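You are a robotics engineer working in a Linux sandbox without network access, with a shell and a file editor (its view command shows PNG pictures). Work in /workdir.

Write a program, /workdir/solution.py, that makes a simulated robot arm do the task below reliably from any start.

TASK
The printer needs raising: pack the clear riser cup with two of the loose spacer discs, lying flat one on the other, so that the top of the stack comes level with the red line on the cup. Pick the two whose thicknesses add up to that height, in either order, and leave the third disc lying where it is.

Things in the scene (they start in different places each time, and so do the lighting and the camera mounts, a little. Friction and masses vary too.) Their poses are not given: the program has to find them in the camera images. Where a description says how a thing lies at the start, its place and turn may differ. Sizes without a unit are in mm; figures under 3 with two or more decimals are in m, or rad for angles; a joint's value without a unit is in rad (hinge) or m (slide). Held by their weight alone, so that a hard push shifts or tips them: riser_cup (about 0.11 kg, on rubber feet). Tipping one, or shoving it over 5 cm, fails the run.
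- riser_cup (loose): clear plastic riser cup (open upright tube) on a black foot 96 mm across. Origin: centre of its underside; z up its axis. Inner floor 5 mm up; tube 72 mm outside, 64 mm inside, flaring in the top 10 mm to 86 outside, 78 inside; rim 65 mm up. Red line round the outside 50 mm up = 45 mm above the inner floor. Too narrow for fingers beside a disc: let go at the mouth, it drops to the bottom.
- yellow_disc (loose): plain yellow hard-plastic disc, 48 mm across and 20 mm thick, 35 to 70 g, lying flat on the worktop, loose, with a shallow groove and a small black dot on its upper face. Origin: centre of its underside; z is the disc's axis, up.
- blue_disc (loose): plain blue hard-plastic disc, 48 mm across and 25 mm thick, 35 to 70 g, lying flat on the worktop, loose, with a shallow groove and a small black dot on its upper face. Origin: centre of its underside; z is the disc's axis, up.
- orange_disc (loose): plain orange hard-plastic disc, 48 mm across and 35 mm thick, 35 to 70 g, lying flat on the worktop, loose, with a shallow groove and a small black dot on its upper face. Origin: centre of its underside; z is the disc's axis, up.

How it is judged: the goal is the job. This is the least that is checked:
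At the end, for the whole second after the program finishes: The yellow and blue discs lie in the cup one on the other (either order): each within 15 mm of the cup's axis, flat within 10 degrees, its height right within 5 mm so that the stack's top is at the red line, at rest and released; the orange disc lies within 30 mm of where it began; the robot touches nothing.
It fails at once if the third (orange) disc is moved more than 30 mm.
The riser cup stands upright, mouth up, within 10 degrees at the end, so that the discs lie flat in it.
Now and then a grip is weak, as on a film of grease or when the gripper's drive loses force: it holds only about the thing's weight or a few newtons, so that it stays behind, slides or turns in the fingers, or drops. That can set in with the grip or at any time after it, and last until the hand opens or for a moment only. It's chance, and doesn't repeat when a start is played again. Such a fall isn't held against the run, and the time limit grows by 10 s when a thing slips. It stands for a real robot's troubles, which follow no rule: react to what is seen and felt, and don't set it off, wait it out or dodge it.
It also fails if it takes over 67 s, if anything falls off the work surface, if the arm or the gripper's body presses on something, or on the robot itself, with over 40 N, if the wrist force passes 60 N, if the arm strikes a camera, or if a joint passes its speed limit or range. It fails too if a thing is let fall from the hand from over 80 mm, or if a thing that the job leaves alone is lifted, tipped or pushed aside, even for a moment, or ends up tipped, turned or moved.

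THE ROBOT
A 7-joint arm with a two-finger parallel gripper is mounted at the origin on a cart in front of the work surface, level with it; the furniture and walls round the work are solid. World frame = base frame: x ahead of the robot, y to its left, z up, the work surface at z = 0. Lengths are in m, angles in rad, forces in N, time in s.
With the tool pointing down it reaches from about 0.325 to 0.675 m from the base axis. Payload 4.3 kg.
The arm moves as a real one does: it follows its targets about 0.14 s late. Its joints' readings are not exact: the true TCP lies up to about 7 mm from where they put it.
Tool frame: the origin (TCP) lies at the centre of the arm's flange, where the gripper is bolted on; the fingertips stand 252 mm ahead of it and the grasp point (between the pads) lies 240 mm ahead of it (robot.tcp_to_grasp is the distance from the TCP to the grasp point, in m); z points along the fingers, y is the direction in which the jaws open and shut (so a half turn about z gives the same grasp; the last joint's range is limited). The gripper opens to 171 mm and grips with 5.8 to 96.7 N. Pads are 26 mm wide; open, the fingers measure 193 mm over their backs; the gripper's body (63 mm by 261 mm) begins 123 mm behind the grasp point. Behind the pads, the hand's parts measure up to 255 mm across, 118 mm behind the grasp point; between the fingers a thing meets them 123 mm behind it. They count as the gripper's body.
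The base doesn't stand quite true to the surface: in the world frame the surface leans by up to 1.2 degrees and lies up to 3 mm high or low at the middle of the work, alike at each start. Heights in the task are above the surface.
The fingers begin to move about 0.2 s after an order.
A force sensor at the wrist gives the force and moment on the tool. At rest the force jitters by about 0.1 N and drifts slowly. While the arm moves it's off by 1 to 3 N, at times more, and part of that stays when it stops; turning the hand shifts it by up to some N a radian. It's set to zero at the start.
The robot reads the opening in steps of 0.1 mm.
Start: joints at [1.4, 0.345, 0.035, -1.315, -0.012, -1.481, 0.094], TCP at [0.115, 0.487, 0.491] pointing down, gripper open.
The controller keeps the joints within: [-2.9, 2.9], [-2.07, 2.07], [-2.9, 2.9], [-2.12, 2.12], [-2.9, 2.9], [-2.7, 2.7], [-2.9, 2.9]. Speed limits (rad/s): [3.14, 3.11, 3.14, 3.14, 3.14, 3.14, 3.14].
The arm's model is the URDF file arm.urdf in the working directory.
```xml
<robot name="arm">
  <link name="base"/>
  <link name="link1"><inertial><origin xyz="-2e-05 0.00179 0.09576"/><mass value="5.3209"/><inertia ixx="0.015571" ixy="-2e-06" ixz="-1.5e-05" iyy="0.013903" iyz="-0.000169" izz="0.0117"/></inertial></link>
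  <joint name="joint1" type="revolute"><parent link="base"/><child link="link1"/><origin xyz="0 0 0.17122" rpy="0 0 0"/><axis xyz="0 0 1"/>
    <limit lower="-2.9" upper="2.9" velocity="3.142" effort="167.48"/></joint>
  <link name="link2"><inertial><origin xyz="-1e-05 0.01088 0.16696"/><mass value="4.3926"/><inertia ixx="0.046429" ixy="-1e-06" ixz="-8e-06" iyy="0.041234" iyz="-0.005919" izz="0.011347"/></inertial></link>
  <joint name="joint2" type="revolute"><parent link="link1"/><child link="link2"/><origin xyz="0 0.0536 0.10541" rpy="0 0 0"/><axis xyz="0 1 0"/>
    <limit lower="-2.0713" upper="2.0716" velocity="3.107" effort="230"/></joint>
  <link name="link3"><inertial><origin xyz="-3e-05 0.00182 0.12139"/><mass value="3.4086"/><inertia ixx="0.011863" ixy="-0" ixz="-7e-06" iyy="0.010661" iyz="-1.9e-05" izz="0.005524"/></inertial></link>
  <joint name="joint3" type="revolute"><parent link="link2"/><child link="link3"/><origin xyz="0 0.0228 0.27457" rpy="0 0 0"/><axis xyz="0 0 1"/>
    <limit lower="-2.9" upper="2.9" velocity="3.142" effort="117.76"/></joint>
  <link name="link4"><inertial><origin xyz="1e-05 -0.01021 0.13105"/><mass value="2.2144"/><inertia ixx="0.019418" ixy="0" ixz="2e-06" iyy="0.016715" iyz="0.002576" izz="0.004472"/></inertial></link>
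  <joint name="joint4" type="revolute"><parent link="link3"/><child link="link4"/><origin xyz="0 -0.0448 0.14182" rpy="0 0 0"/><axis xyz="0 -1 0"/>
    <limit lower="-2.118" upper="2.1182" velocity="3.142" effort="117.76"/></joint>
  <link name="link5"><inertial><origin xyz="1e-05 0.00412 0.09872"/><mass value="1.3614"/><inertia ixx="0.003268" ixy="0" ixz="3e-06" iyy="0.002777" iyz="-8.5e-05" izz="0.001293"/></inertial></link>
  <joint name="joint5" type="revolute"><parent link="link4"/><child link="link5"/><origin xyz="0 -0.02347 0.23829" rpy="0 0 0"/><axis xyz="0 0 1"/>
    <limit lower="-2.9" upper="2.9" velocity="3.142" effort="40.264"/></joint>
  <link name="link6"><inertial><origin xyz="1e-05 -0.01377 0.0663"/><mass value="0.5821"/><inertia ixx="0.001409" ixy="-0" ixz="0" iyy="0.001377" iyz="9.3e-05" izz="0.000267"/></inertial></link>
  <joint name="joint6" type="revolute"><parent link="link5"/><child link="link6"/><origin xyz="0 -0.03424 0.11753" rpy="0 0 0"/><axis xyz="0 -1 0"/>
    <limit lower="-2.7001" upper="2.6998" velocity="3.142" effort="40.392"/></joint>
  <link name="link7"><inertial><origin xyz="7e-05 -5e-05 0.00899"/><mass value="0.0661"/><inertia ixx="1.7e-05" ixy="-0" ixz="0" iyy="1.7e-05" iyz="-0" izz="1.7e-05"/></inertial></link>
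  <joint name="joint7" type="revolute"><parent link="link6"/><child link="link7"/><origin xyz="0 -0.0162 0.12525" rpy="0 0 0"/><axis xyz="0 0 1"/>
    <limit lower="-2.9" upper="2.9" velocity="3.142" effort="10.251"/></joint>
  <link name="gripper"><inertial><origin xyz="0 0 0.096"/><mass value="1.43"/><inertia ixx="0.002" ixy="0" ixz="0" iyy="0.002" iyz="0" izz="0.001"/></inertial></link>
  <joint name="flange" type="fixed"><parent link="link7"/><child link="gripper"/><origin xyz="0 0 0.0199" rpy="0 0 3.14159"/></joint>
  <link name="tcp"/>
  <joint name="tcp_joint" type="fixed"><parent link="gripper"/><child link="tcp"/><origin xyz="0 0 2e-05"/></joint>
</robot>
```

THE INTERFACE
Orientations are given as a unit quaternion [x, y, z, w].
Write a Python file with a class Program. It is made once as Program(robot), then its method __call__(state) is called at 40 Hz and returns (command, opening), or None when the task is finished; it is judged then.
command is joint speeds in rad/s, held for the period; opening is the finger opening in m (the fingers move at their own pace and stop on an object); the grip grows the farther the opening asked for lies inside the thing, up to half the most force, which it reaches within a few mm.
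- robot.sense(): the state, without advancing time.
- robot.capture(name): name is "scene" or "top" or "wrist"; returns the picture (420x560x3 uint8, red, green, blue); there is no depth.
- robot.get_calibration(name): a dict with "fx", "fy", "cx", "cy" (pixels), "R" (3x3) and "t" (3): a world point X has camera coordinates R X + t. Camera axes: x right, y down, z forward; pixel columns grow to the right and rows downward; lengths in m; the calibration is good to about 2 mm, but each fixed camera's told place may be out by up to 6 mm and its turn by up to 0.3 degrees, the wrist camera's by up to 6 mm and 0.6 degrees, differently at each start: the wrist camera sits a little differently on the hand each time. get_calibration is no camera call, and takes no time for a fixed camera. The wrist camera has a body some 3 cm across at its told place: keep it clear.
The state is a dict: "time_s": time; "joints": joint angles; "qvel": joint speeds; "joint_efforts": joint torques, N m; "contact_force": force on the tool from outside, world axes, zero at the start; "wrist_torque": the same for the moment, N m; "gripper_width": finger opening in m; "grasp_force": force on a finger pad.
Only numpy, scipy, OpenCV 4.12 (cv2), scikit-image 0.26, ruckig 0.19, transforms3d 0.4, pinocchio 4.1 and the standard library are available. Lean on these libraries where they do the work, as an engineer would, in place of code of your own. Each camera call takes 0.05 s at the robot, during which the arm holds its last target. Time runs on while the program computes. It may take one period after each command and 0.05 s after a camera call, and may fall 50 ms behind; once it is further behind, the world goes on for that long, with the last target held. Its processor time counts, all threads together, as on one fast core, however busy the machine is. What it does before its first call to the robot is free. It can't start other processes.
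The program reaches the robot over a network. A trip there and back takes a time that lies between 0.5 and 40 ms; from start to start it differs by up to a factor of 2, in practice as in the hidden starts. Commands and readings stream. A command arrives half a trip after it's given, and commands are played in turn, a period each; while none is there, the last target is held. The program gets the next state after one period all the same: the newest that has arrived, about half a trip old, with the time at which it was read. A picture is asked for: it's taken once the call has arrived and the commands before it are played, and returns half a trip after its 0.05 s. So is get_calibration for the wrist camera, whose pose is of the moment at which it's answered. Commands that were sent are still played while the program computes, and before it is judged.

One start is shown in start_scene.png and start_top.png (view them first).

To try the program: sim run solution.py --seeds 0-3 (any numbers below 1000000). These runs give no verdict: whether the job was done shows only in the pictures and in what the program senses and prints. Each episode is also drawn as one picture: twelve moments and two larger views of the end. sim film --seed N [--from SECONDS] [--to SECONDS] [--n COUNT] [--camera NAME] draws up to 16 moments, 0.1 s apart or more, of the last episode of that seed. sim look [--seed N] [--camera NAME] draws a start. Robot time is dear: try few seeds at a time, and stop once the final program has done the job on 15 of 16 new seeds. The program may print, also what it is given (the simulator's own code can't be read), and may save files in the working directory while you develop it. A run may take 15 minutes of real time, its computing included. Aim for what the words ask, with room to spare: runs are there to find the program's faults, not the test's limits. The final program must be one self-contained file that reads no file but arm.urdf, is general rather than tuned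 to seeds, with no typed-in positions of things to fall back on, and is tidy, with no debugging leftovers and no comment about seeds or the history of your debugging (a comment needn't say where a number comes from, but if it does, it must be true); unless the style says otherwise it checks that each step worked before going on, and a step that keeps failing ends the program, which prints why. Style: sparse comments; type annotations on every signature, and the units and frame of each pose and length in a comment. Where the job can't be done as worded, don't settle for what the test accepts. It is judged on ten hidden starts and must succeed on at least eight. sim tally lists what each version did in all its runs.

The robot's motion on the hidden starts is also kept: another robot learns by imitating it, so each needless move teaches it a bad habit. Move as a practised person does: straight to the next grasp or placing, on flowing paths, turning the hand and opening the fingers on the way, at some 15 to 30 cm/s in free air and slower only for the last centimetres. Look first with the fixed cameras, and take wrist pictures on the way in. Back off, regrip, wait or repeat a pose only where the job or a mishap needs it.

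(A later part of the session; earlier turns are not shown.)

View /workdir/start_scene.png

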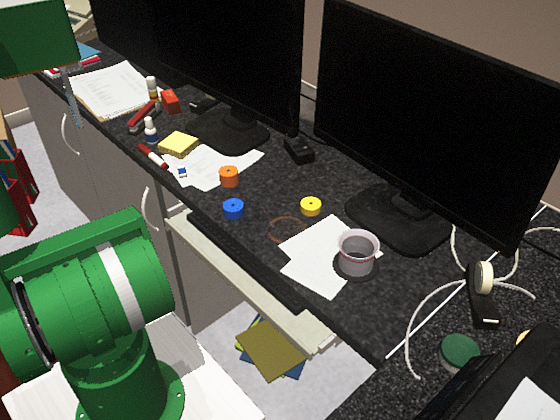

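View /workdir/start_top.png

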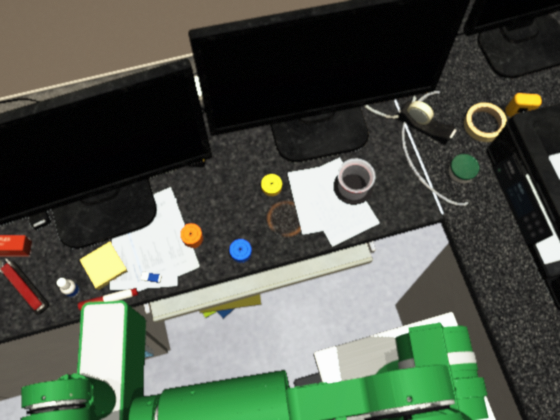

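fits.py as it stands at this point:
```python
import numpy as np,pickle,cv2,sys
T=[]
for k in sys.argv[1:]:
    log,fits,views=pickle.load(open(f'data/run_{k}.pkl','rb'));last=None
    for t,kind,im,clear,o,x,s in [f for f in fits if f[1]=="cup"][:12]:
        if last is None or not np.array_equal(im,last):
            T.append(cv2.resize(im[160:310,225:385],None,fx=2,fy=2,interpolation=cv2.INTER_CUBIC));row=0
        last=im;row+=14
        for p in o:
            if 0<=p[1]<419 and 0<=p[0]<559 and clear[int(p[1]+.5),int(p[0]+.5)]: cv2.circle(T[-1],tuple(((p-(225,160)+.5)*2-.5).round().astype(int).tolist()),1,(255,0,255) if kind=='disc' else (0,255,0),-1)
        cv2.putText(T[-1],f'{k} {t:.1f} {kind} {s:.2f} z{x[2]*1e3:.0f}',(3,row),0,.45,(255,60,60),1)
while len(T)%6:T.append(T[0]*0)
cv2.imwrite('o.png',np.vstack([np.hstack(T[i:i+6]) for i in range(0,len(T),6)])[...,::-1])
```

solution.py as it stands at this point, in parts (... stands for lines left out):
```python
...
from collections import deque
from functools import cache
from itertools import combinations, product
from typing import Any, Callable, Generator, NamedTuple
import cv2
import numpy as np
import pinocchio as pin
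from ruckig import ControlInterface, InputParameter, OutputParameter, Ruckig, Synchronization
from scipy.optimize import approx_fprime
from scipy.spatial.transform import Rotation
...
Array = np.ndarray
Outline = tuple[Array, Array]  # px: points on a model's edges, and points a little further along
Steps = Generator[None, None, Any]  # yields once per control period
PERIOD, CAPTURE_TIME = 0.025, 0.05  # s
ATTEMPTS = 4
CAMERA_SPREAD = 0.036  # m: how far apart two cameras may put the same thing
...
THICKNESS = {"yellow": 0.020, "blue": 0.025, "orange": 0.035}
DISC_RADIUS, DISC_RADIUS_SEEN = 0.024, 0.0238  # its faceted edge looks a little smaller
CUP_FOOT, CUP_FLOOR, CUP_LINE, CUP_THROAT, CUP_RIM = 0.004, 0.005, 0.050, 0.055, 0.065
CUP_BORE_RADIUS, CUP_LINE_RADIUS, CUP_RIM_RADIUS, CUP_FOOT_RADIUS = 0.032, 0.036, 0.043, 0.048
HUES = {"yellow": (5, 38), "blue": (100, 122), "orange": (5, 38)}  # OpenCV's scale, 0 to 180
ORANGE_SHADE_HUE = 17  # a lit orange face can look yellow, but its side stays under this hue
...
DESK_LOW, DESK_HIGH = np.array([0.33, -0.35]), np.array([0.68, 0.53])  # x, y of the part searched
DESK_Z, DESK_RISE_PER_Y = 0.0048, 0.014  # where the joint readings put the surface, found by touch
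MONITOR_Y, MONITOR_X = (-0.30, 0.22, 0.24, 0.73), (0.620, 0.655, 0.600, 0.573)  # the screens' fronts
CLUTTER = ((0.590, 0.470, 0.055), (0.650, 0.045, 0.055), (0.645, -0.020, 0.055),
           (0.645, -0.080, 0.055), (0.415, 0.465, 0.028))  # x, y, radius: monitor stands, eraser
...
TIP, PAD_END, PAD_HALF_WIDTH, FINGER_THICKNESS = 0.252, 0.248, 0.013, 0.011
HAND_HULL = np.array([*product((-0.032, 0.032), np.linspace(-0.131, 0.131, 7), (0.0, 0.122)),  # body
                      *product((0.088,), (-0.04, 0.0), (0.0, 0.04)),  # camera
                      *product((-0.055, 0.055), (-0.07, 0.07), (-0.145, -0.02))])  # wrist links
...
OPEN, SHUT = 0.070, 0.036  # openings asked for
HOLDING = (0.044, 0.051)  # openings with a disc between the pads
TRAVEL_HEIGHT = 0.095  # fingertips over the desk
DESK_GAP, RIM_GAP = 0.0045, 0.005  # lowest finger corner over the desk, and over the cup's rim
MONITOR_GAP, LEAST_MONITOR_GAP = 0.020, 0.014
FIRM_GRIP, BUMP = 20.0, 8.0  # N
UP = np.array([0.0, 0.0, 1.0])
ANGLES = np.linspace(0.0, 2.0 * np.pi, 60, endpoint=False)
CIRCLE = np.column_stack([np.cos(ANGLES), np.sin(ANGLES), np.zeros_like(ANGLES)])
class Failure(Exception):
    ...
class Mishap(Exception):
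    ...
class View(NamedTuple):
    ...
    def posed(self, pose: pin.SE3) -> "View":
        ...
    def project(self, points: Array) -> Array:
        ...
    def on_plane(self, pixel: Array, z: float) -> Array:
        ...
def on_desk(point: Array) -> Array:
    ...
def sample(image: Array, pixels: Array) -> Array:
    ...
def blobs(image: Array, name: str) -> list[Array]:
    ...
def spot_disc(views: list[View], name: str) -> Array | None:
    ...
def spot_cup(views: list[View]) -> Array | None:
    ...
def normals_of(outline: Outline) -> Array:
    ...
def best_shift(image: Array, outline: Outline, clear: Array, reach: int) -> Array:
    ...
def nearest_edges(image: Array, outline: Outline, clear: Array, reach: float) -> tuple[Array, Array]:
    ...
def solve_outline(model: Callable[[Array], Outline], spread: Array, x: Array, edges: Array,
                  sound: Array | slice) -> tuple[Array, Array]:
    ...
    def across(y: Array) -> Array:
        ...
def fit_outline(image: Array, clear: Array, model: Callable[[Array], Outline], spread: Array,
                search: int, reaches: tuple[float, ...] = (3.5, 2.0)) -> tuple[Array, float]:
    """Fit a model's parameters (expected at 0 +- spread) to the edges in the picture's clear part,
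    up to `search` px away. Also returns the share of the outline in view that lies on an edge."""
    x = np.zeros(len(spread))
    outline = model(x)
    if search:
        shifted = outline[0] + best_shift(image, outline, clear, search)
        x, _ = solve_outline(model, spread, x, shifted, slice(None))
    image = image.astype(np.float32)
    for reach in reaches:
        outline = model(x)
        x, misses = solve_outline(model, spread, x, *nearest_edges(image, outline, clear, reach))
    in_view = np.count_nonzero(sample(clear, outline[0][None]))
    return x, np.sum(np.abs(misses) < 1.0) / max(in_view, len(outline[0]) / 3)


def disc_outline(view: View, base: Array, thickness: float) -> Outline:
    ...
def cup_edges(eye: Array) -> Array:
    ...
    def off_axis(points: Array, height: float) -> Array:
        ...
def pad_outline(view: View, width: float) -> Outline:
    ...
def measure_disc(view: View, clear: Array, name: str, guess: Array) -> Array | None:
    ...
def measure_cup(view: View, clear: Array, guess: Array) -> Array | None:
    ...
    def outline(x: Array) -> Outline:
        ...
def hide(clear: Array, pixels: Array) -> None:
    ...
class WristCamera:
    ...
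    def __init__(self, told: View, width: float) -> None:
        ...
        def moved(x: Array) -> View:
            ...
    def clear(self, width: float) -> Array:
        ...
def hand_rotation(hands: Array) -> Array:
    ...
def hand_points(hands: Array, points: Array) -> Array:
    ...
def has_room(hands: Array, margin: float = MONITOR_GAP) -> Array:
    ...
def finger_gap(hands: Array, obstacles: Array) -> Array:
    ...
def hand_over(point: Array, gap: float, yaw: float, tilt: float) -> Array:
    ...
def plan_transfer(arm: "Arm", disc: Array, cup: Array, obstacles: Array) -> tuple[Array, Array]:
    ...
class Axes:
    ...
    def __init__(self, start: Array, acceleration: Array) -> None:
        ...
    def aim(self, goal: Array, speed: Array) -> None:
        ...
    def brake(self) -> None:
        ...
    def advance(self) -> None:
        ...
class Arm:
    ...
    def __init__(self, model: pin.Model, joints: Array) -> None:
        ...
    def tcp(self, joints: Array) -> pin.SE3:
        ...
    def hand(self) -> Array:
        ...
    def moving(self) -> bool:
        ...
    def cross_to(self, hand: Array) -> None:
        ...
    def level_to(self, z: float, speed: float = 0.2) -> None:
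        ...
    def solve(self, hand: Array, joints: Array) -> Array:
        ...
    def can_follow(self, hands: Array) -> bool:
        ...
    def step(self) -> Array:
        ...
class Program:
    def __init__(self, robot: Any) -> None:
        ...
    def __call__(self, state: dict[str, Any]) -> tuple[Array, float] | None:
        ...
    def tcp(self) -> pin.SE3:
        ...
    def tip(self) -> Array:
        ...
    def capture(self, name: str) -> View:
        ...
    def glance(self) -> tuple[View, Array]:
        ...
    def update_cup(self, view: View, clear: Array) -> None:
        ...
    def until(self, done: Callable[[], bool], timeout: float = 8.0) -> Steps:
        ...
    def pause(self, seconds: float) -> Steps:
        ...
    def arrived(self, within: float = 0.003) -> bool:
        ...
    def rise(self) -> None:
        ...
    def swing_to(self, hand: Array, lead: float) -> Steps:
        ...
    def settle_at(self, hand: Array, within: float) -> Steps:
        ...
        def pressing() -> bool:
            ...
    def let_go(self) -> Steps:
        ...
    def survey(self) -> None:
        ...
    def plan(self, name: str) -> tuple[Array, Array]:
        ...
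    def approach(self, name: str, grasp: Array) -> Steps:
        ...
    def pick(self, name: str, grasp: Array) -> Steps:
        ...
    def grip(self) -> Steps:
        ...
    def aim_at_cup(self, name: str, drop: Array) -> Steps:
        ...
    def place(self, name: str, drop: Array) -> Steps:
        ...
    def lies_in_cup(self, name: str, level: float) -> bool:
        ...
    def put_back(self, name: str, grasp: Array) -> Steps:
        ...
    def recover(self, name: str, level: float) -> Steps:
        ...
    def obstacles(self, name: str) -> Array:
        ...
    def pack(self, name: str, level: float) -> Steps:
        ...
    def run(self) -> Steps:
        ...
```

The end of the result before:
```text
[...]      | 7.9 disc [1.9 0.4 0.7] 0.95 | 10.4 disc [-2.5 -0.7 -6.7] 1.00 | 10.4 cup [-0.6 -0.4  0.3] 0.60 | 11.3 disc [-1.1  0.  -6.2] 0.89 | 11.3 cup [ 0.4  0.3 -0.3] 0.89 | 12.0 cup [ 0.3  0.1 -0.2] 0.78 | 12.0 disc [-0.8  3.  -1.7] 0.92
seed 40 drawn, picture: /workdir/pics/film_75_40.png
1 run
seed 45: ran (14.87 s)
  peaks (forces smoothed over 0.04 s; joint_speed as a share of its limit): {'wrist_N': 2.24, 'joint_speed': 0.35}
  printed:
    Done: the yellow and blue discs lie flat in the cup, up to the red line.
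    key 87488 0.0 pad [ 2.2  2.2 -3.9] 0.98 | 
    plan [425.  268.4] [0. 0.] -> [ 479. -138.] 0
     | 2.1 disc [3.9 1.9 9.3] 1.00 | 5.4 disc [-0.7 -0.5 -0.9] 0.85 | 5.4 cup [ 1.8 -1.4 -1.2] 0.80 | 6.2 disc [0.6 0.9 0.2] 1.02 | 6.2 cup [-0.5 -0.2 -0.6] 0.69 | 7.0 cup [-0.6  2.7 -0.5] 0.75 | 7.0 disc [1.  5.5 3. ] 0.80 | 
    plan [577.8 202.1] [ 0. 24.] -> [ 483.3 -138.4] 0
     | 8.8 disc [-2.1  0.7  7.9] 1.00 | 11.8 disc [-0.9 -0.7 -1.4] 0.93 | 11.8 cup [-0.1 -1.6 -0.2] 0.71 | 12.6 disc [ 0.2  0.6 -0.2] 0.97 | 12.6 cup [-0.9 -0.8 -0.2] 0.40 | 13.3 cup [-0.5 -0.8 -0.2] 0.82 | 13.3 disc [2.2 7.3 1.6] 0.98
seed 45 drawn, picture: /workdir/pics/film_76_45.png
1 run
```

```bash
cd /workdir; python fits.py 40128 30688 87488
```

View /workdir/o.png

View /workdir/pics/film_72_103.png

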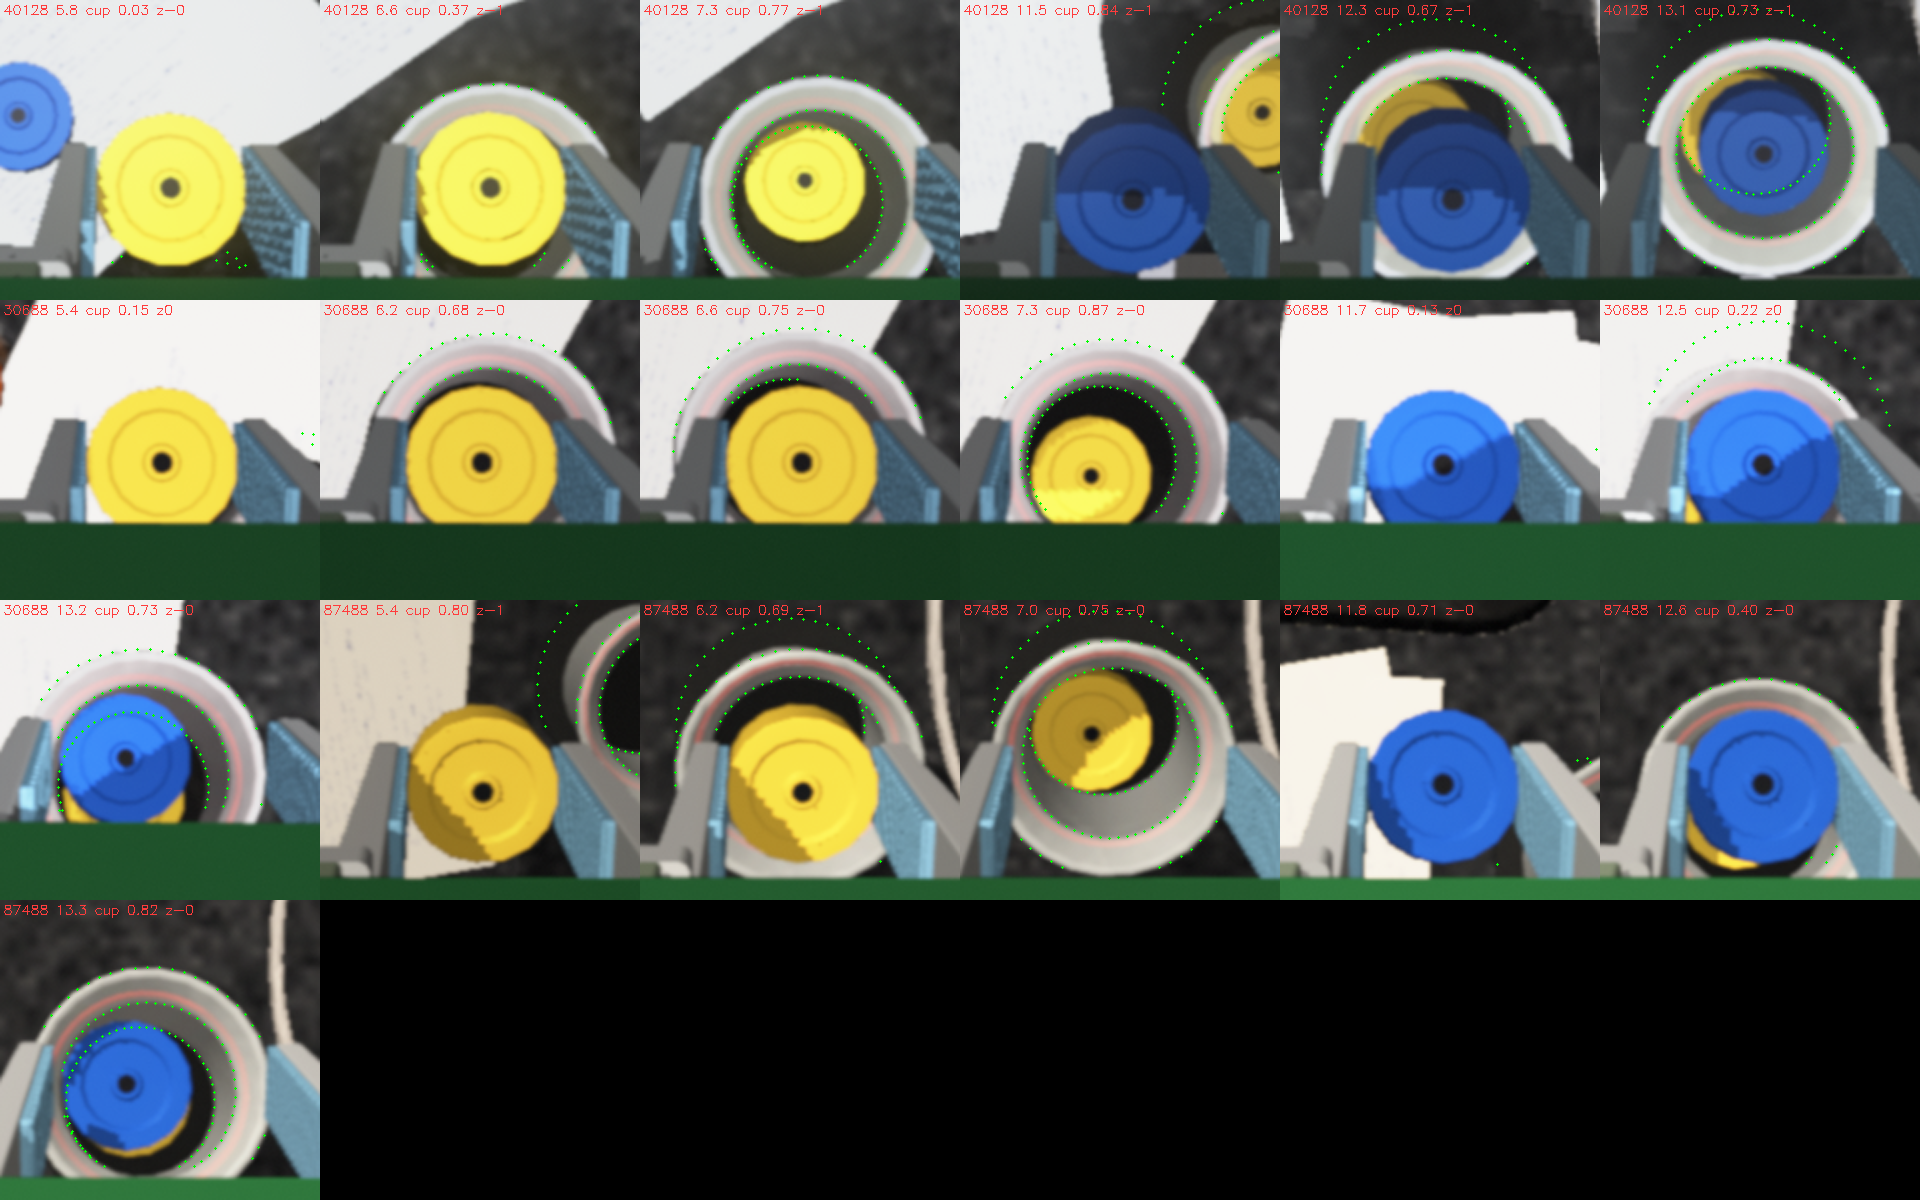

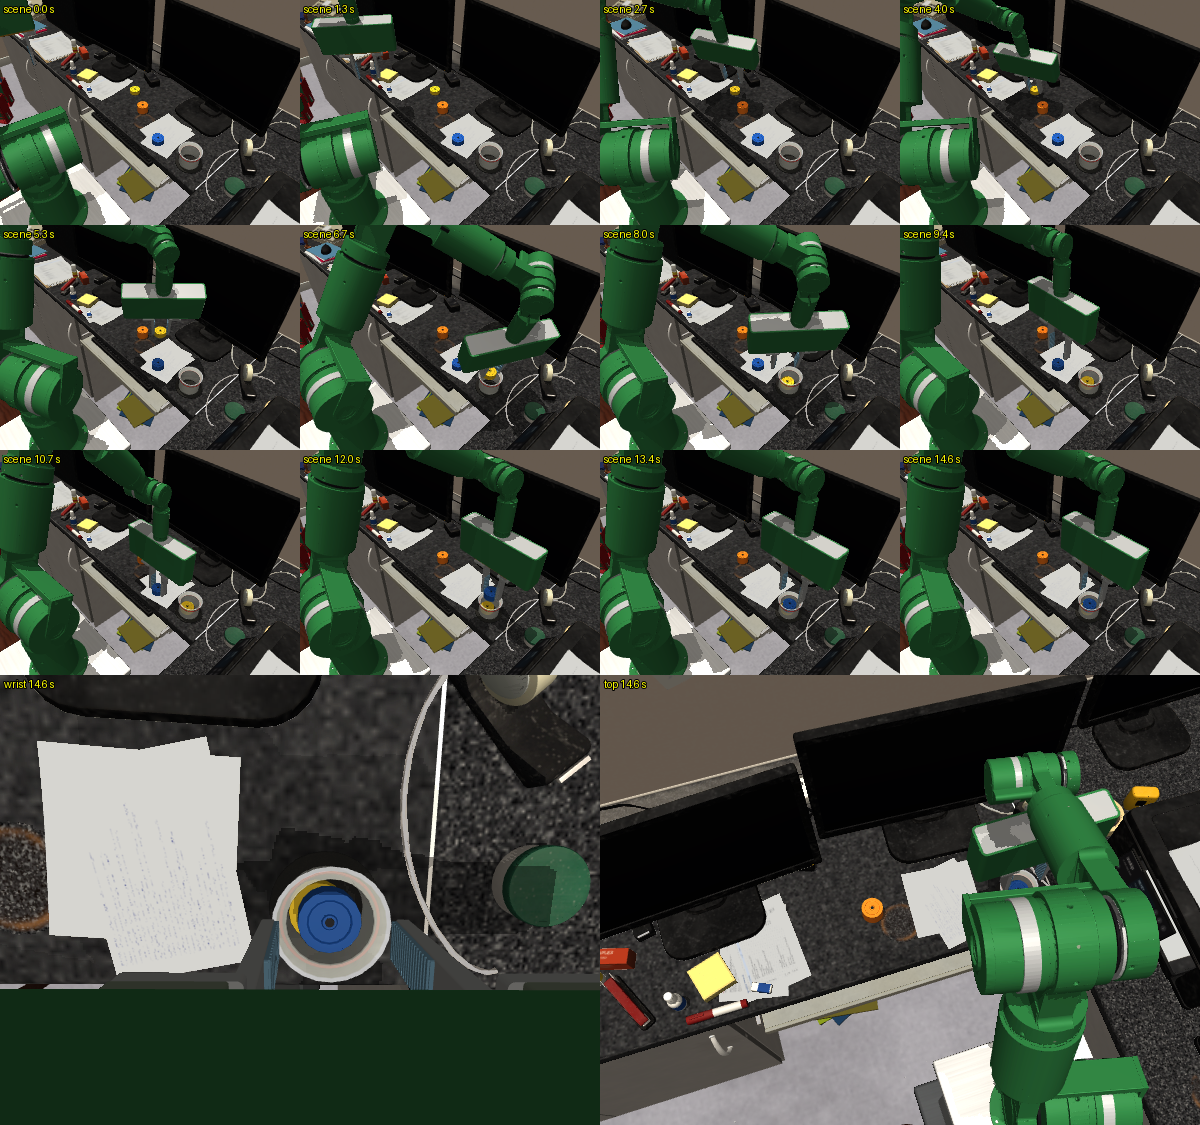

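```bash
cd /workdir; sed -i 's|len(outline\[0\]) / 3)|len(outline[0]) / 5)|' solution.py; sed -n '1,62p;/^def has_room/,/^# Moving/p;/^class Program/,$p' solution.py; awk 'length>120' solution.py; sim run solution.py --seeds 200-207
```

```text
"""Pack the riser cup with the two spacer discs whose thicknesses reach its red line.

Lengths are in m, angles in rad, forces in N and times in s. Positions are in the world (base)
frame unless a comment names the tool frame or the picture (px: column, row).
A hand pose is [x, y, z, yaw, tilt]: the point between the fingertips (m, world), the heading of
the tool's x axis, and the swing of the fingers from straight down towards that heading (rad).
"""
from collections import deque
from functools import cache
from itertools import combinations, product
from typing import Any, Callable, Generator, NamedTuple

import cv2
import numpy as np
import pinocchio as pin
from ruckig import ControlInterface, InputParameter, OutputParameter, Ruckig, Synchronization
from scipy.optimize import approx_fprime
from scipy.spatial.transform import Rotation

cv2.setNumThreads(1)

Array = np.ndarray
Outline = tuple[Array, Array]  # px: points on a model's edges, and points a little further along
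Steps = Generator[None, None, Any]  # yields once per control period

PERIOD, CAPTURE_TIME = 0.025, 0.05  # s
ATTEMPTS = 4
CAMERA_SPREAD = 0.036  # m: how far apart two cameras may put the same thing

# The things: m, heights above their undersides.
THICKNESS = {"yellow": 0.020, "blue": 0.025, "orange": 0.035}
DISC_RADIUS, DISC_RADIUS_SEEN = 0.024, 0.0238  # its faceted edge looks a little smaller
CUP_FOOT, CUP_FLOOR, CUP_LINE, CUP_THROAT, CUP_RIM = 0.004, 0.005, 0.050, 0.055, 0.065
CUP_BORE_RADIUS, CUP_LINE_RADIUS, CUP_RIM_RADIUS, CUP_FOOT_RADIUS = 0.032, 0.036, 0.043, 0.048
HUES = {"yellow": (5, 38), "blue": (100, 122), "orange": (5, 38)}  # OpenCV's scale, 0 to 180
ORANGE_SHADE_HUE = 17  # a lit orange face can look yellow, but its side stays under this hue

# The fixed furniture: m, world frame.
DESK_LOW, DESK_HIGH = np.array([0.33, -0.35]), np.array([0.68, 0.53])  # x, y of the part searched
DESK_Z, DESK_RISE_PER_Y = 0.0048, 0.014  # where the joint readings put the surface, found by touch
MONITOR_Y, MONITOR_X = (-0.30, 0.22, 0.24, 0.73), (0.620, 0.655, 0.600, 0.573)  # the screens' fronts
CLUTTER = ((0.590, 0.470, 0.055), (0.650, 0.045, 0.055), (0.645, -0.020, 0.055),
           (0.645, -0.080, 0.055), (0.415, 0.465, 0.028))  # x, y, radius: monitor stands, eraser

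# The hand: m, tool frame.
TIP, PAD_END, PAD_HALF_WIDTH, FINGER_THICKNESS = 0.252, 0.248, 0.013, 0.011
HAND_HULL = np.array([*product((-0.032, 0.032), np.linspace(-0.131, 0.131, 7), (0.0, 0.122)),  # body
                      *product((0.088,), (-0.04, 0.0), (0.0, 0.04)),  # camera
                      *product((-0.055, 0.055), (-0.07, 0.07), (-0.145, -0.02))])  # wrist links

# The moves: m.
OPEN, SHUT = 0.070, 0.036  # openings asked for
HOLDING = (0.044, 0.051)  # openings with a disc between the pads
TRAVEL_HEIGHT = 0.095  # fingertips over the desk
DESK_GAP, RIM_GAP = 0.0045, 0.005  # lowest finger corner over the desk, and over the cup's rim
MONITOR_GAP, LEAST_MONITOR_GAP = 0.020, 0.014
FIRM_GRIP, BUMP = 20.0, 8.0  # N

UP = np.array([0.0, 0.0, 1.0])
ANGLES = np.linspace(0.0, 2.0 * np.pi, 60, endpoint=False)
CIRCLE = np.column_stack([np.cos(ANGLES), np.sin(ANGLES), np.zeros_like(ANGLES)])

def has_room(hands: Array, margin: float = MONITOR_GAP) -> Array:
    """Which of a stack of hand poses are clear of the monitors by a margin (m)."""
    hull = hand_points(hands, HAND_HULL)
    gap = (np.interp(hull[..., 1], MONITOR_Y, MONITOR_X) - hull[..., 0]).min(1)
    return gap > margin


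def finger_gap(hands: Array, obstacles: Array) -> Array:
    """Least gap (m) between the open fingers and upright cylinders (x, y, radius: m, world)."""
    back = OPEN / 2 + FINGER_THICKNESS
    fingers = np.array(list(product((-PAD_HALF_WIDTH, 0.0, PAD_HALF_WIDTH),
                                    (-back, -OPEN / 2, OPEN / 2, back), (TIP - 0.04, TIP))))
    offsets = hand_points(hands, fingers)[:, :, None, :2] - obstacles[:, :2]
    return (np.linalg.norm(offsets, axis=-1) - obstacles[:, 2]).min((1, 2))


def hand_over(point: Array, gap: float, yaw: float, tilt: float) -> Array:
    """The hand pose with its lowest finger corner `gap` over a point (m, world), and the middle of
    the gripping part of the pads straight above that point."""
    ahead = 0.007 * np.tan(tilt)
    offset = (ahead * np.cos(yaw), ahead * np.sin(yaw), gap + PAD_HALF_WIDTH * abs(np.sin(tilt)))
    return np.append(point + offset, (yaw, tilt))


def plan_transfer(arm: "Arm", disc: Array, cup: Array, obstacles: Array) -> tuple[Array, Array]:
    """Hand poses to grasp a disc and to let it go over the cup (m, world), with the least turning.
    They share one tilt, which keeps the disc level."""
    turns = np.radians(list(product(range(-110, 111, 5), range(-12, 37, 4))))
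    grasps = np.array([hand_over(disc, DESK_GAP, *turn) for turn in turns])
    drops = grasps + np.append(cup - disc + (CUP_RIM + RIM_GAP - DESK_GAP) * UP, (0.0, 0.0))
    gaps = finger_gap(grasps, obstacles)
    usable = has_room(grasps) & (gaps > 0.002)
    grasps, gaps, drops = grasps[usable], gaps[usable], drops[has_room(drops)]
    grasp_cost = np.abs(grasps[:, 3]) + 3.0 * np.abs(grasps[:, 4]) + 150.0 * np.maximum(0.013 - gaps, 0.0)
    drop_cost = np.maximum(-0.5 * drops[:, 3], 2.0 * drops[:, 3])  # turned left, the body hides the cup
    cost = grasp_cost[:, None] + drop_cost + np.abs(grasps[:, 3:4] - drops[:, 3])
    pairs = np.argwhere(grasps[:, 4:] == drops[:, 4])
    reachable = cache(lambda j: arm.can_follow(np.linspace(arm.hand, drops[j], 8)))
    for i, j in pairs[np.argsort(cost[tuple(pairs.T)])]:
        if reachable(j):
            corners = np.array([arm.hand, grasps[i], drops[j]])
            corners[1:, 2] = TRAVEL_HEIGHT
            way_in, way_over = np.linspace(corners[:2], corners[1:], 34, axis=1)[:, 3:]
            if (has_room(np.vstack([way_in, way_over]), LEAST_MONITOR_GAP).all()
                    and arm.can_follow(np.vstack([way_in[::3], grasps[i], way_over[::3]]))):
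                return grasps[i], drops[j]
    raise Failure("there is no room for the hand round the disc")


# Moving.
class Program:
    def __init__(self, robot: Any) -> None:
        model = pin.buildModelFromUrdf("arm.urdf")
        self.robot = robot
        self.state = robot.sense()
        self.history = deque([self.state], maxlen=8)
        self.arm = Arm(model, self.state["joints"])
        self.opening = self.state["gripper_width"]  # m
        self.wrist: WristCamera | None = None
        self.discs: dict[str, Array] = {}  # m, world: underside centres of the discs on the desk
        self.cup: Array | None = None  # m, world: centre of its underside
        self.cup_is_rough = True  # known from the fixed cameras alone
        self.held: Array | None = None  # m, tool frame: underside centre of the disc in the hand
        self.steps = self.run()

    def __call__(self, state: dict[str, Any]) -> tuple[Array, float] | None:
        self.state = state
        self.history.append(state)
        try:
            next(self.steps)
        except StopIteration:
            return None
        return self.arm.step(), self.opening

    # Senses.

    @property
    def tcp(self) -> pin.SE3:
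        return self.arm.tcp(self.state["joints"])

    @property
    def tip(self) -> Array:
        """Where the joint readings put the point between the fingertips (m, world)."""
        return self.tcp.act(TIP * UP)

    def capture(self, name: str) -> View:
        """A picture posed in the world, from a camera that is standing still."""
        c = self.robot.get_calibration(name)
        pose = pin.SE3(np.array(c["R"], float), np.array(c["t"], float)).inverse()
        return View(self.robot.capture(name), np.array([c["fx"], c["fy"]]), np.array([c["cx"], c["cy"]]), pose)

    def glance(self) -> tuple[View, Array]:
        """A wrist picture taken on the move, posed in the world, and the mask of its clear part."""
        image = self.robot.capture("wrist")
        after = self.robot.sense()
        states = [*self.history, after]
        times, joints = [s["time_s"] for s in states], np.array([s["joints"] for s in states])
        tcp = self.arm.tcp(np.array([np.interp(after["time_s"] - CAPTURE_TIME, times, q) for q in joints.T]))
        view = self.wrist.view._replace(image=image, pose=tcp * self.wrist.view.pose)
        return view, self.wrist.clear(self.state["gripper_width"])

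    def update_cup(self, view: View, clear: Array) -> None:
        cup = measure_cup(view, clear, self.cup)
        if cup is not None:
            self.cup, self.cup_is_rough = cup, False

    # Moves.

    def until(self, done: Callable[[], bool], timeout: float = 8.0) -> Steps:
        """Let the arm run on, watching the grip. Returns whether `done` came true in time (s)."""
        deadline = self.state["time_s"] + timeout
        while not done():
            if self.state["time_s"] > deadline:
                return False
            yield
            if self.held is not None and self.state["gripper_width"] < HOLDING[0]:
                self.held = None
                raise Mishap("it slipped from the fingers")
        return True

    def pause(self, seconds: float) -> Steps:
        yield from self.until(lambda: False, seconds)

    def arrived(self, within: float = 0.003) -> bool:
        return not self.arm.moving and np.linalg.norm(self.tip - self.arm.hand[:3]) < within  # m

    def rise(self) -> None:
        self.arm.level_to(on_desk(self.arm.hand)[2] + TRAVEL_HEIGHT)

    def swing_to(self, hand: Array, lead: float) -> Steps:
        """Rise and cross towards a hand pose; returns `lead` seconds before the crossing ends."""
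        travel = on_desk(hand)[2] + TRAVEL_HEIGHT
        self.arm.level_to(travel, 0.1 if self.arm.hand[2] > travel else 0.22)
        yield from self.until(lambda: self.arm.hand[2] > travel - 0.06)
        self.arm.cross_to(hand)
        yield from self.until(lambda: self.arm.across.time_left <= lead)

    def settle_at(self, hand: Array, within: float) -> Steps:
        """Finish the move to a hand pose (within: m), giving way if the hand meets something."""
        self.arm.cross_to(hand)
        self.arm.level_to(hand[2], 0.12)
        limit = np.median([s["contact_force"][2] for s in self.history]) + BUMP

        def pressing() -> bool:
            return self.state["contact_force"][2] > limit

        yield from self.until(lambda: self.arrived(within) or pressing(), 2.5)
        if pressing():
            if self.tip[2] > hand[2] + 0.006:
                self.rise()
                raise Mishap("the hand met something on the way down")
            self.arm.level_to(self.tip[2] + 0.006)
            if not (yield from self.until(lambda: not self.arm.moving and not pressing(), 1.5)):
                self.rise()
                raise Mishap("the hand keeps pressing on something")
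        if not self.arrived(0.008):
            raise Mishap("the hand did not reach its goal")

    def let_go(self) -> Steps:
        self.held, self.opening = None, OPEN
        if not (yield from self.until(lambda: self.state["gripper_width"] > HOLDING[1], 2.0)):
            raise Failure("the fingers do not open")

    # The job.

    def survey(self) -> None:
        views = [self.capture("top")]
        wrist = self.capture("wrist")
        self.wrist = WristCamera(wrist.posed(self.tcp.actInv(wrist.pose)), self.state["gripper_width"])
        views.append(self.capture("scene"))
        self.discs = {name: spot_disc(views, name) for name in THICKNESS}
        self.cup = spot_cup(views)
        missing = [name for name, place in {**self.discs, "cup": self.cup}.items() if place is None]
        if missing:
            raise Failure(f"not seen on the desk: {', '.join(missing)}")

    def plan(self, name: str) -> tuple[Array, Array]:
        return plan_transfer(self.arm, self.discs[name], self.cup, self.obstacles(name))

    def approach(self, name: str, grasp: Array) -> Steps:
        """Come down over the disc, measuring it on the way. Returns the corrected hand pose."""
        self.opening = OPEN
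        yield from self.swing_to(grasp, 0.35)
        self.arm.level_to(grasp[2] + 0.04, 0.12)
        yield from self.until(lambda: self.arm.across.time_left <= 0.1)
        for _ in range(3):
            view, clear = self.glance()
            guess = spot_disc([view], name)
            if guess is None or np.linalg.norm(guess - self.discs[name]) > CAMERA_SPREAD:
                guess = self.discs[name]
            disc = measure_disc(view, clear, name, guess)
            if disc is not None:
                break
            yield from self.pause(0.3)
        else:
            raise Mishap("it is not seen lying flat under the hand")
        error = disc - self.discs[name]  # the fixed cameras misplace the other things much alike
        self.discs = {other: place + error for other, place in self.discs.items()}
        if self.cup_is_rough:
            self.cup, self.cup_is_rough = self.cup + error, False
        return hand_over(disc, DESK_GAP, *grasp[3:])

    def pick(self, name: str, grasp: Array) -> Steps:
        yield from self.settle_at(grasp, 0.008)
        yield from self.grip()
        self.held = self.tcp.actInv(self.discs[name]) * (1, 0, 1)  # the jaws have centred it

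    def grip(self) -> Steps:
        for _ in range(2):
            self.opening = SHUT
            firm = yield from self.until(lambda: self.state["grasp_force"] > FIRM_GRIP, 0.8)
            if not HOLDING[0] < self.state["gripper_width"] < HOLDING[1]:
                raise Mishap("the fingers did not close on it")
            if firm:
                return
            print("The grip is weak: opening to grip again.")
            yield from self.let_go()
        raise Mishap("the grip stays weak")

    def aim_at_cup(self, name: str, drop: Array) -> Steps:
        """Look at the held disc and the cup; returns the hand pose shifted to line them up."""
        for _ in range(3):
            view, clear = self.glance()
            tcp = view.pose * self.wrist.view.pose.inverse()
            disc = measure_disc(view, clear, name, tcp.act(self.held))
            if disc is not None:
                self.held = tcp.actInv(disc)
                hide(clear, disc_outline(view, disc, THICKNESS[name])[0])
                self.update_cup(view, clear)
                miss = self.cup - hand_points(drop[None], self.held[None])[0, 0]
                return drop + np.append(miss[:2], np.zeros(3))
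            yield from self.pause(0.25)
        raise Mishap("it has turned in the fingers")

    def place(self, name: str, drop: Array) -> Steps:
        yield from self.swing_to(drop, 0.45)  # here the disc does not yet hide the cup
        drop = yield from self.aim_at_cup(name, drop)
        self.arm.cross_to(drop)
        yield from self.until(lambda: self.arm.across.time_left <= 0.25)
        for _ in range(3):
            yield from self.settle_at(drop, 0.003)
            drop = yield from self.aim_at_cup(name, self.arm.hand)
            if np.linalg.norm(drop[:2] - self.arm.hand[:2]) < 0.004:
                break
        else:
            raise Mishap("it will not line up with the cup")
        yield from self.let_go()
        self.rise()
        yield from self.until(lambda: self.arm.height.time_left <= 0.2)

    def lies_in_cup(self, name: str, level: float) -> bool:
        """Whether the disc is seen flat in the cup, its underside `level` m above the cup's."""
        view, clear = self.glance()
        self.update_cup(view, clear)  # a landing disc shifts it a little
        disc = measure_disc(view, clear, name, self.cup + level * UP)
        return disc is not None and np.linalg.norm(disc[:2] - self.cup[:2]) < 0.015

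    def put_back(self, name: str, grasp: Array) -> Steps:
        """Return a badly held disc to where it lay, high enough for it to hang at any angle."""
        hand = hand_over(self.discs[name], DISC_RADIUS, *grasp[3:])
        yield from self.swing_to(hand, 0.3)
        yield from self.settle_at(hand, 0.005)

    def recover(self, name: str, level: float) -> Steps:
        """Open the hand and find the disc again once it is at rest. Returns whether it is packed."""
        self.arm.across.brake()
        yield from self.let_go()
        self.rise()
        yield from self.until(self.arrived)
        last = None
        for look in range(8):
            if look == 4:
                self.arm.level_to(2.5 * TRAVEL_HEIGHT)  # for a wider view, and out of the cameras' way
                yield from self.until(self.arrived)
            if self.lies_in_cup(name, level):
                return True
            views = [self.capture("top"), self.capture("scene")]
            cup = spot_cup(views)
            if cup is not None and np.linalg.norm(cup - self.cup) > CAMERA_SPREAD / 2:
                self.cup, self.cup_is_rough = cup, True
            for other in self.discs:
                seen = spot_disc(views, other)
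                self.discs[other] = self.discs[other] if seen is None else seen
            disc = spot_disc(views, name)
            if disc is None:
                disc = spot_disc([self.glance()[0]], name)
            if disc is not None and np.linalg.norm(self.obstacles(name)[:, :2] - disc[:2], axis=1).min() < 0.03:
                disc = None
            if disc is not None and last is not None and np.linalg.norm(disc - last) < 0.003:
                self.discs[name] = disc
                return False
            last = disc
            yield
        raise Failure(f"the {name} disc is not seen lying flat, on the desk or in the cup")

    def obstacles(self, name: str) -> Array:
        """What the fingers must miss beside the named disc: rows of x, y, radius (m, world)."""
        others = [(*place[:2], DISC_RADIUS) for other, place in self.discs.items() if other != name]
        return np.array([*others, (*self.cup[:2], CUP_FOOT_RADIUS), *CLUTTER])

    def pack(self, name: str, level: float) -> Steps:
        """Bring the disc to lie in the cup, its underside `level` m above the cup's."""
        for _ in range(ATTEMPTS):
            grasp, drop = self.plan(name)
            try:
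                grasp = yield from self.approach(name, grasp)
                if not has_room(grasp[None], LEAST_MONITOR_GAP)[0]:
                    grasp, drop = self.plan(name)
                yield from self.pick(name, grasp)
                yield from self.place(name, drop)
                if not self.lies_in_cup(name, level):
                    raise Mishap("it is not yet seen flat in the cup")
                return
            except Mishap as mishap:
                print(f"The {name} disc: {mishap}.")
            try:
                if self.held is not None:
                    yield from self.put_back(name, grasp)
            except Mishap as mishap:
                print(f"Putting the {name} disc back: {mishap}.")
            if (yield from self.recover(name, level)):
                return
        raise Failure(f"the {name} disc is still not packed after {ATTEMPTS} attempts")

    def run(self) -> Steps:
        try:
            self.survey()
            pair = min(combinations(THICKNESS, 2),
                       key=lambda names: abs(CUP_FLOOR + sum(THICKNESS[n] for n in names) - CUP_LINE))
            level = CUP_FLOOR
            for name in sorted(pair, key=lambda n: -np.linalg.norm(self.discs[n] - self.cup)):
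                yield from self.pack(name, level)
                del self.discs[name]
                level += THICKNESS[name]
            print(f"Done: the {pair[0]} and {pair[1]} discs lie flat in the cup, up to the red line.")
        except Failure as failure:
            print(f"Stopped: {failure}.")
            self.arm.across.brake()
        yield from self.until(self.arrived, 2.0)
seed 200: ran (14.46 s)
  peaks (forces smoothed over 0.04 s; joint_speed as a share of its limit): {'wrist_N': 2.27, 'joint_speed': 0.2}
  printed:
    Done: the yellow and blue discs lie flat in the cup, up to the red line.
seed 201: ran (15.91 s)
  peaks (forces smoothed over 0.04 s; joint_speed as a share of its limit): {'wrist_N': 2.25, 'joint_speed': 0.21}
  printed:
    Done: the yellow and blue discs lie flat in the cup, up to the red line.
seed 202: ran (14.92 s)
  peaks (forces smoothed over 0.04 s; joint_speed as a share of its limit): {'wrist_N': 2.51, 'joint_speed': 0.3}
  printed:
    Done: the yellow and blue discs lie flat in the cup, up to the red line.
seed 203: ran (16.15 s)
  peaks (forces smoothed over 0.04 s; joint_speed as a share of its limit): {'wrist_N': 2.57, 'joint_speed': 0.22}
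  printed:
    Done: the yellow and blue discs lie flat in the cup, up to the red line.
seed 204: ran (13.12 s)
  peaks (forces smoothed over 0.04 s; joint_speed as a share of its limit): {'wrist_N': 2.28, 'joint_speed': 0.18}
  printed:
    Done: the yellow and blue discs lie flat in the cup, up to the red line.
seed 205: ran (14.04 s)
  peaks (forces smoothed over 0.04 s; joint_speed as a share of its limit): {'wrist_N': 2.29, 'joint_speed': 0.23}
  printed:
    Done: the yellow and blue discs lie flat in the cup, up to the red line.
seed 206: ran (18.2 s)
  peaks (forces smoothed over 0.04 s; joint_speed as a share of its limit): {'wrist_N': 2.15, 'joint_speed': 0.38}
  printed:
    The yellow disc: it slipped from the fingers.
    Done: the yellow and blue discs lie flat in the cup, up to the red line.
seed 207: ran (14.93 s)
  peaks (forces smoothed over 0.04 s; joint_speed as a share of its limit): {'wrist_N': 2.37, 'joint_speed': 0.2}
  printed:
    Done: the yellow and blue discs lie flat in the cup, up to the red line.
seed 200 drawn, picture: /workdir/pics/film_84_200.png
seed 201 drawn, picture: /workdir/pics/film_84_201.png
seed 202 drawn, picture: /workdir/pics/film_84_202.png
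seed 203 drawn, picture: /workdir/pics/film_84_203.png
seed 204 drawn, picture: /workdir/pics/film_84_204.png
seed 205 drawn, picture: /workdir/pics/film_84_205.png
seed 206 drawn, picture: /workdir/pics/film_84_206.png
seed 207 drawn, picture: /workdir/pics/film_84_207.png
8 run
```

```bash
cd /workdir; sim run solution.py --seeds 208-215 | grep -v drawn; python - <<'E'
import cv2,glob,numpy as np
T=[]
for s in range(200,216):
    f=glob.glob(f'pics/film_*_{s}.png')
    if not f: T.append(np.zeros((300,470,3),'u1'));continue
    im=cv2.imread(f[0]);r=lambda a:cv2.resize(a,(220,150),interpolation=cv2.INTER_CUBIC)
    t=np.hstack([np.vstack([r(im[70:165,90:230]),r(im[520:615,990:1130])]),cv2.resize(im[830:1010,255:405],(250,300),interpolation=cv2.INTER_CUBIC)])
    t=cv2.convertScaleAbs(t,alpha=1.3);cv2.putText(t,str(s),(225,18),0,.6,(0,255,0),2);T.append(t)
cv2.imwrite('o.png',np.vstack([np.hstack(T[i:i+4]) for i in range(0,16,4)]))
E
sim tally
```

View /workdir/o.png

```text
seed 208: ran (15.42 s)
  peaks (forces smoothed over 0.04 s; joint_speed as a share of its limit): {'wrist_N': 2.17, 'joint_speed': 0.23}
  printed:
    Done: the yellow and blue discs lie flat in the cup, up to the red line.
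seed 209: ran (14.97 s)
  peaks (forces smoothed over 0.04 s; joint_speed as a share of its limit): {'wrist_N': 2.16, 'joint_speed': 0.22}
  printed:
    Done: the yellow and blue discs lie flat in the cup, up to the red line.
seed 210: ran (13.31 s)
  peaks (forces smoothed over 0.04 s; joint_speed as a share of its limit): {'wrist_N': 2.31, 'joint_speed': 0.21}
  printed:
    Done: the yellow and blue discs lie flat in the cup, up to the red line.
seed 211: ran (14.44 s)
  peaks (forces smoothed over 0.04 s; joint_speed as a share of its limit): {'wrist_N': 2.55, 'joint_speed': 0.23}
  printed:
    Done: the yellow and blue discs lie flat in the cup, up to the red line.
seed 212: ran (13.65 s)
  peaks (forces smoothed over 0.04 s; joint_speed as a share of its limit): {'wrist_N': 2.29, 'joint_speed': 0.19}
  printed:
    Done: the yellow and blue discs lie flat in the cup, up to the red line.
seed 213: ran (14.56 s)
  peaks (forces smoothed over 0.04 s; joint_speed as a share of its limit): {'wrist_N': 2.31, 'joint_speed': 0.22}
  printed:
    Done: the yellow and blue discs lie flat in the cup, up to the red line.
seed 214: ran (14.41 s)
  peaks (forces smoothed over 0.04 s; joint_speed as a share of its limit): {'wrist_N': 2.43, 'joint_speed': 0.33}
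  printed:
    Done: the yellow and blue discs lie flat in the cup, up to the red line.
seed 215: ran (16.62 s)
  peaks (forces smoothed over 0.04 s; joint_speed as a share of its limit): {'wrist_N': 2.34, 'joint_speed': 0.23}
  printed:
    The yellow disc: it slipped from the fingers.
    Done: the yellow and blue discs lie flat in the cup, up to the red line.
8 run
version 1, grab.py: 43 runs, on seeds 0-11,16-45,103; peak wrist force 0 N, highest fall 0 mm, largest shift of a thing to be left alone 0 mm
version 2, explore.py: 2 runs, on seeds 0-1; peak wrist force 23 N, highest fall 40 mm, largest shift of a thing to be left alone 0 mm
version 3, dev.py: 5 runs, on seeds 1-5; peak wrist force 2 N, highest fall 44 mm, largest shift of a thing to be left alone 0 mm
version 4, devdrop.py: 6 runs, on seeds 6-11; peak wrist force 3 N, highest fall 69 mm, largest shift of a thing to be left alone 3 mm
version 5, devfault.py: 1 runs, on seeds 11; peak wrist force 25 N, highest fall 30 mm, largest shift of a thing to be left alone 0 mm
version 6, devfault.py: 1 runs, on seeds 11; peak wrist force 28 N, highest fall 30 mm, largest shift of a thing to be left alone 0 mm
version 7, dev.py: 5 runs, on seeds 1,12-15; peak wrist force 2 N, highest fall 44 mm, largest shift of a thing to be left alone 0 mm
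version 8, solution.py: 8 runs, on seeds 100-107; peak wrist force 2 N, highest fall 44 mm, largest shift of a thing to be left alone 0 mm
version 9, dev.py: 5 runs, on seeds 16,33,40,45,103; peak wrist force 2 N, highest fall 44 mm, largest shift of a thing to be left alone 0 mm
version 10, solution.py as it stands: 16 runs, on seeds 200-215; peak wrist force 3 N, highest fall 44 mm, largest shift of a thing to be left alone 0 mm
```

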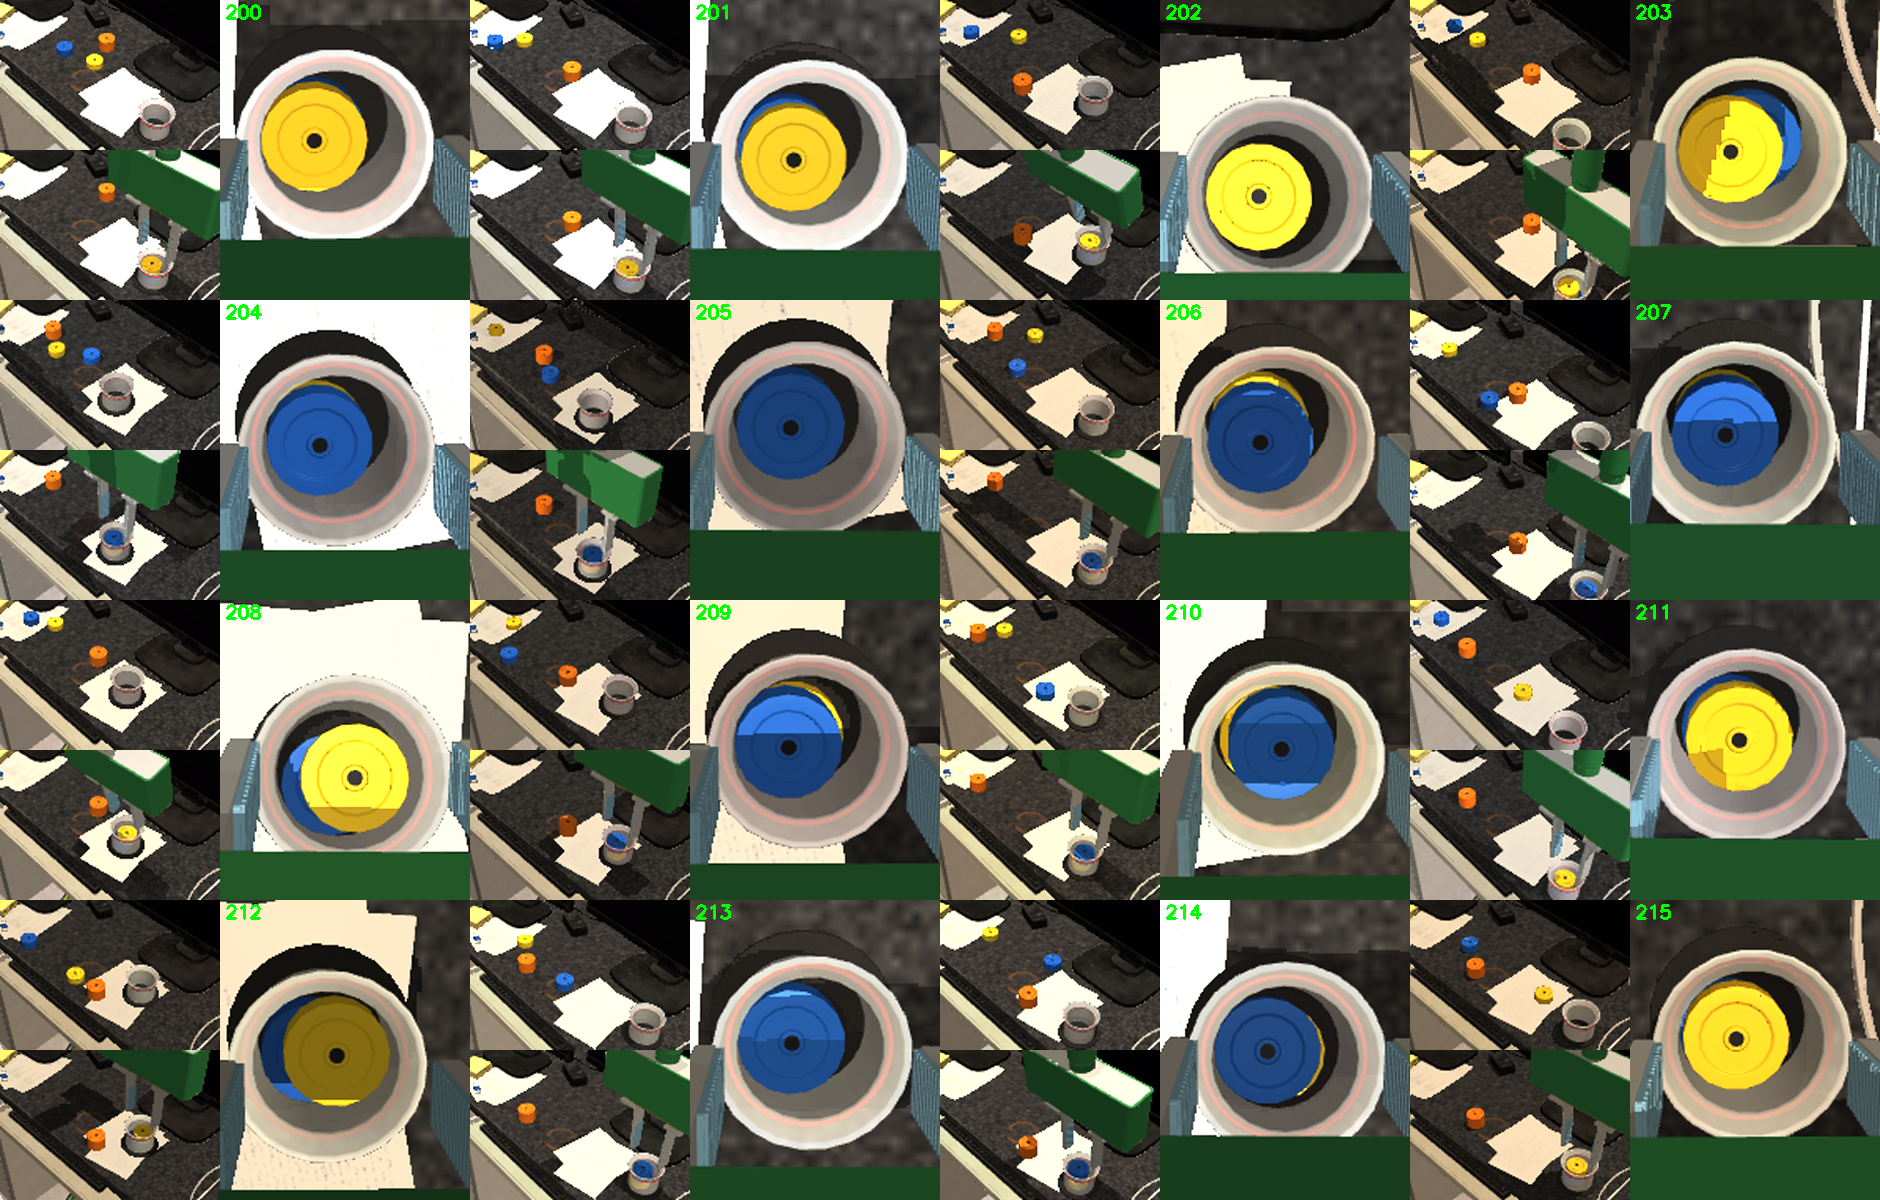

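```bash
cd /workdir; mkdir -p scratch; for f in *.py g.txt o.png o2.png data; do [ "$f" = solution.py ] || mv "$f" scratch/; done; rm -rf __pycache__; ls; sim tally | tail -1
```

```text
arm.urdf
pics
scratch
solution.py
start_scene.png
start_top.png
version 10, solution.py as it stands: 16 runs, on seeds 200-215; peak wrist force 3 N, highest fall 44 mm, largest shift of a thing to be left alone 0 mm
```

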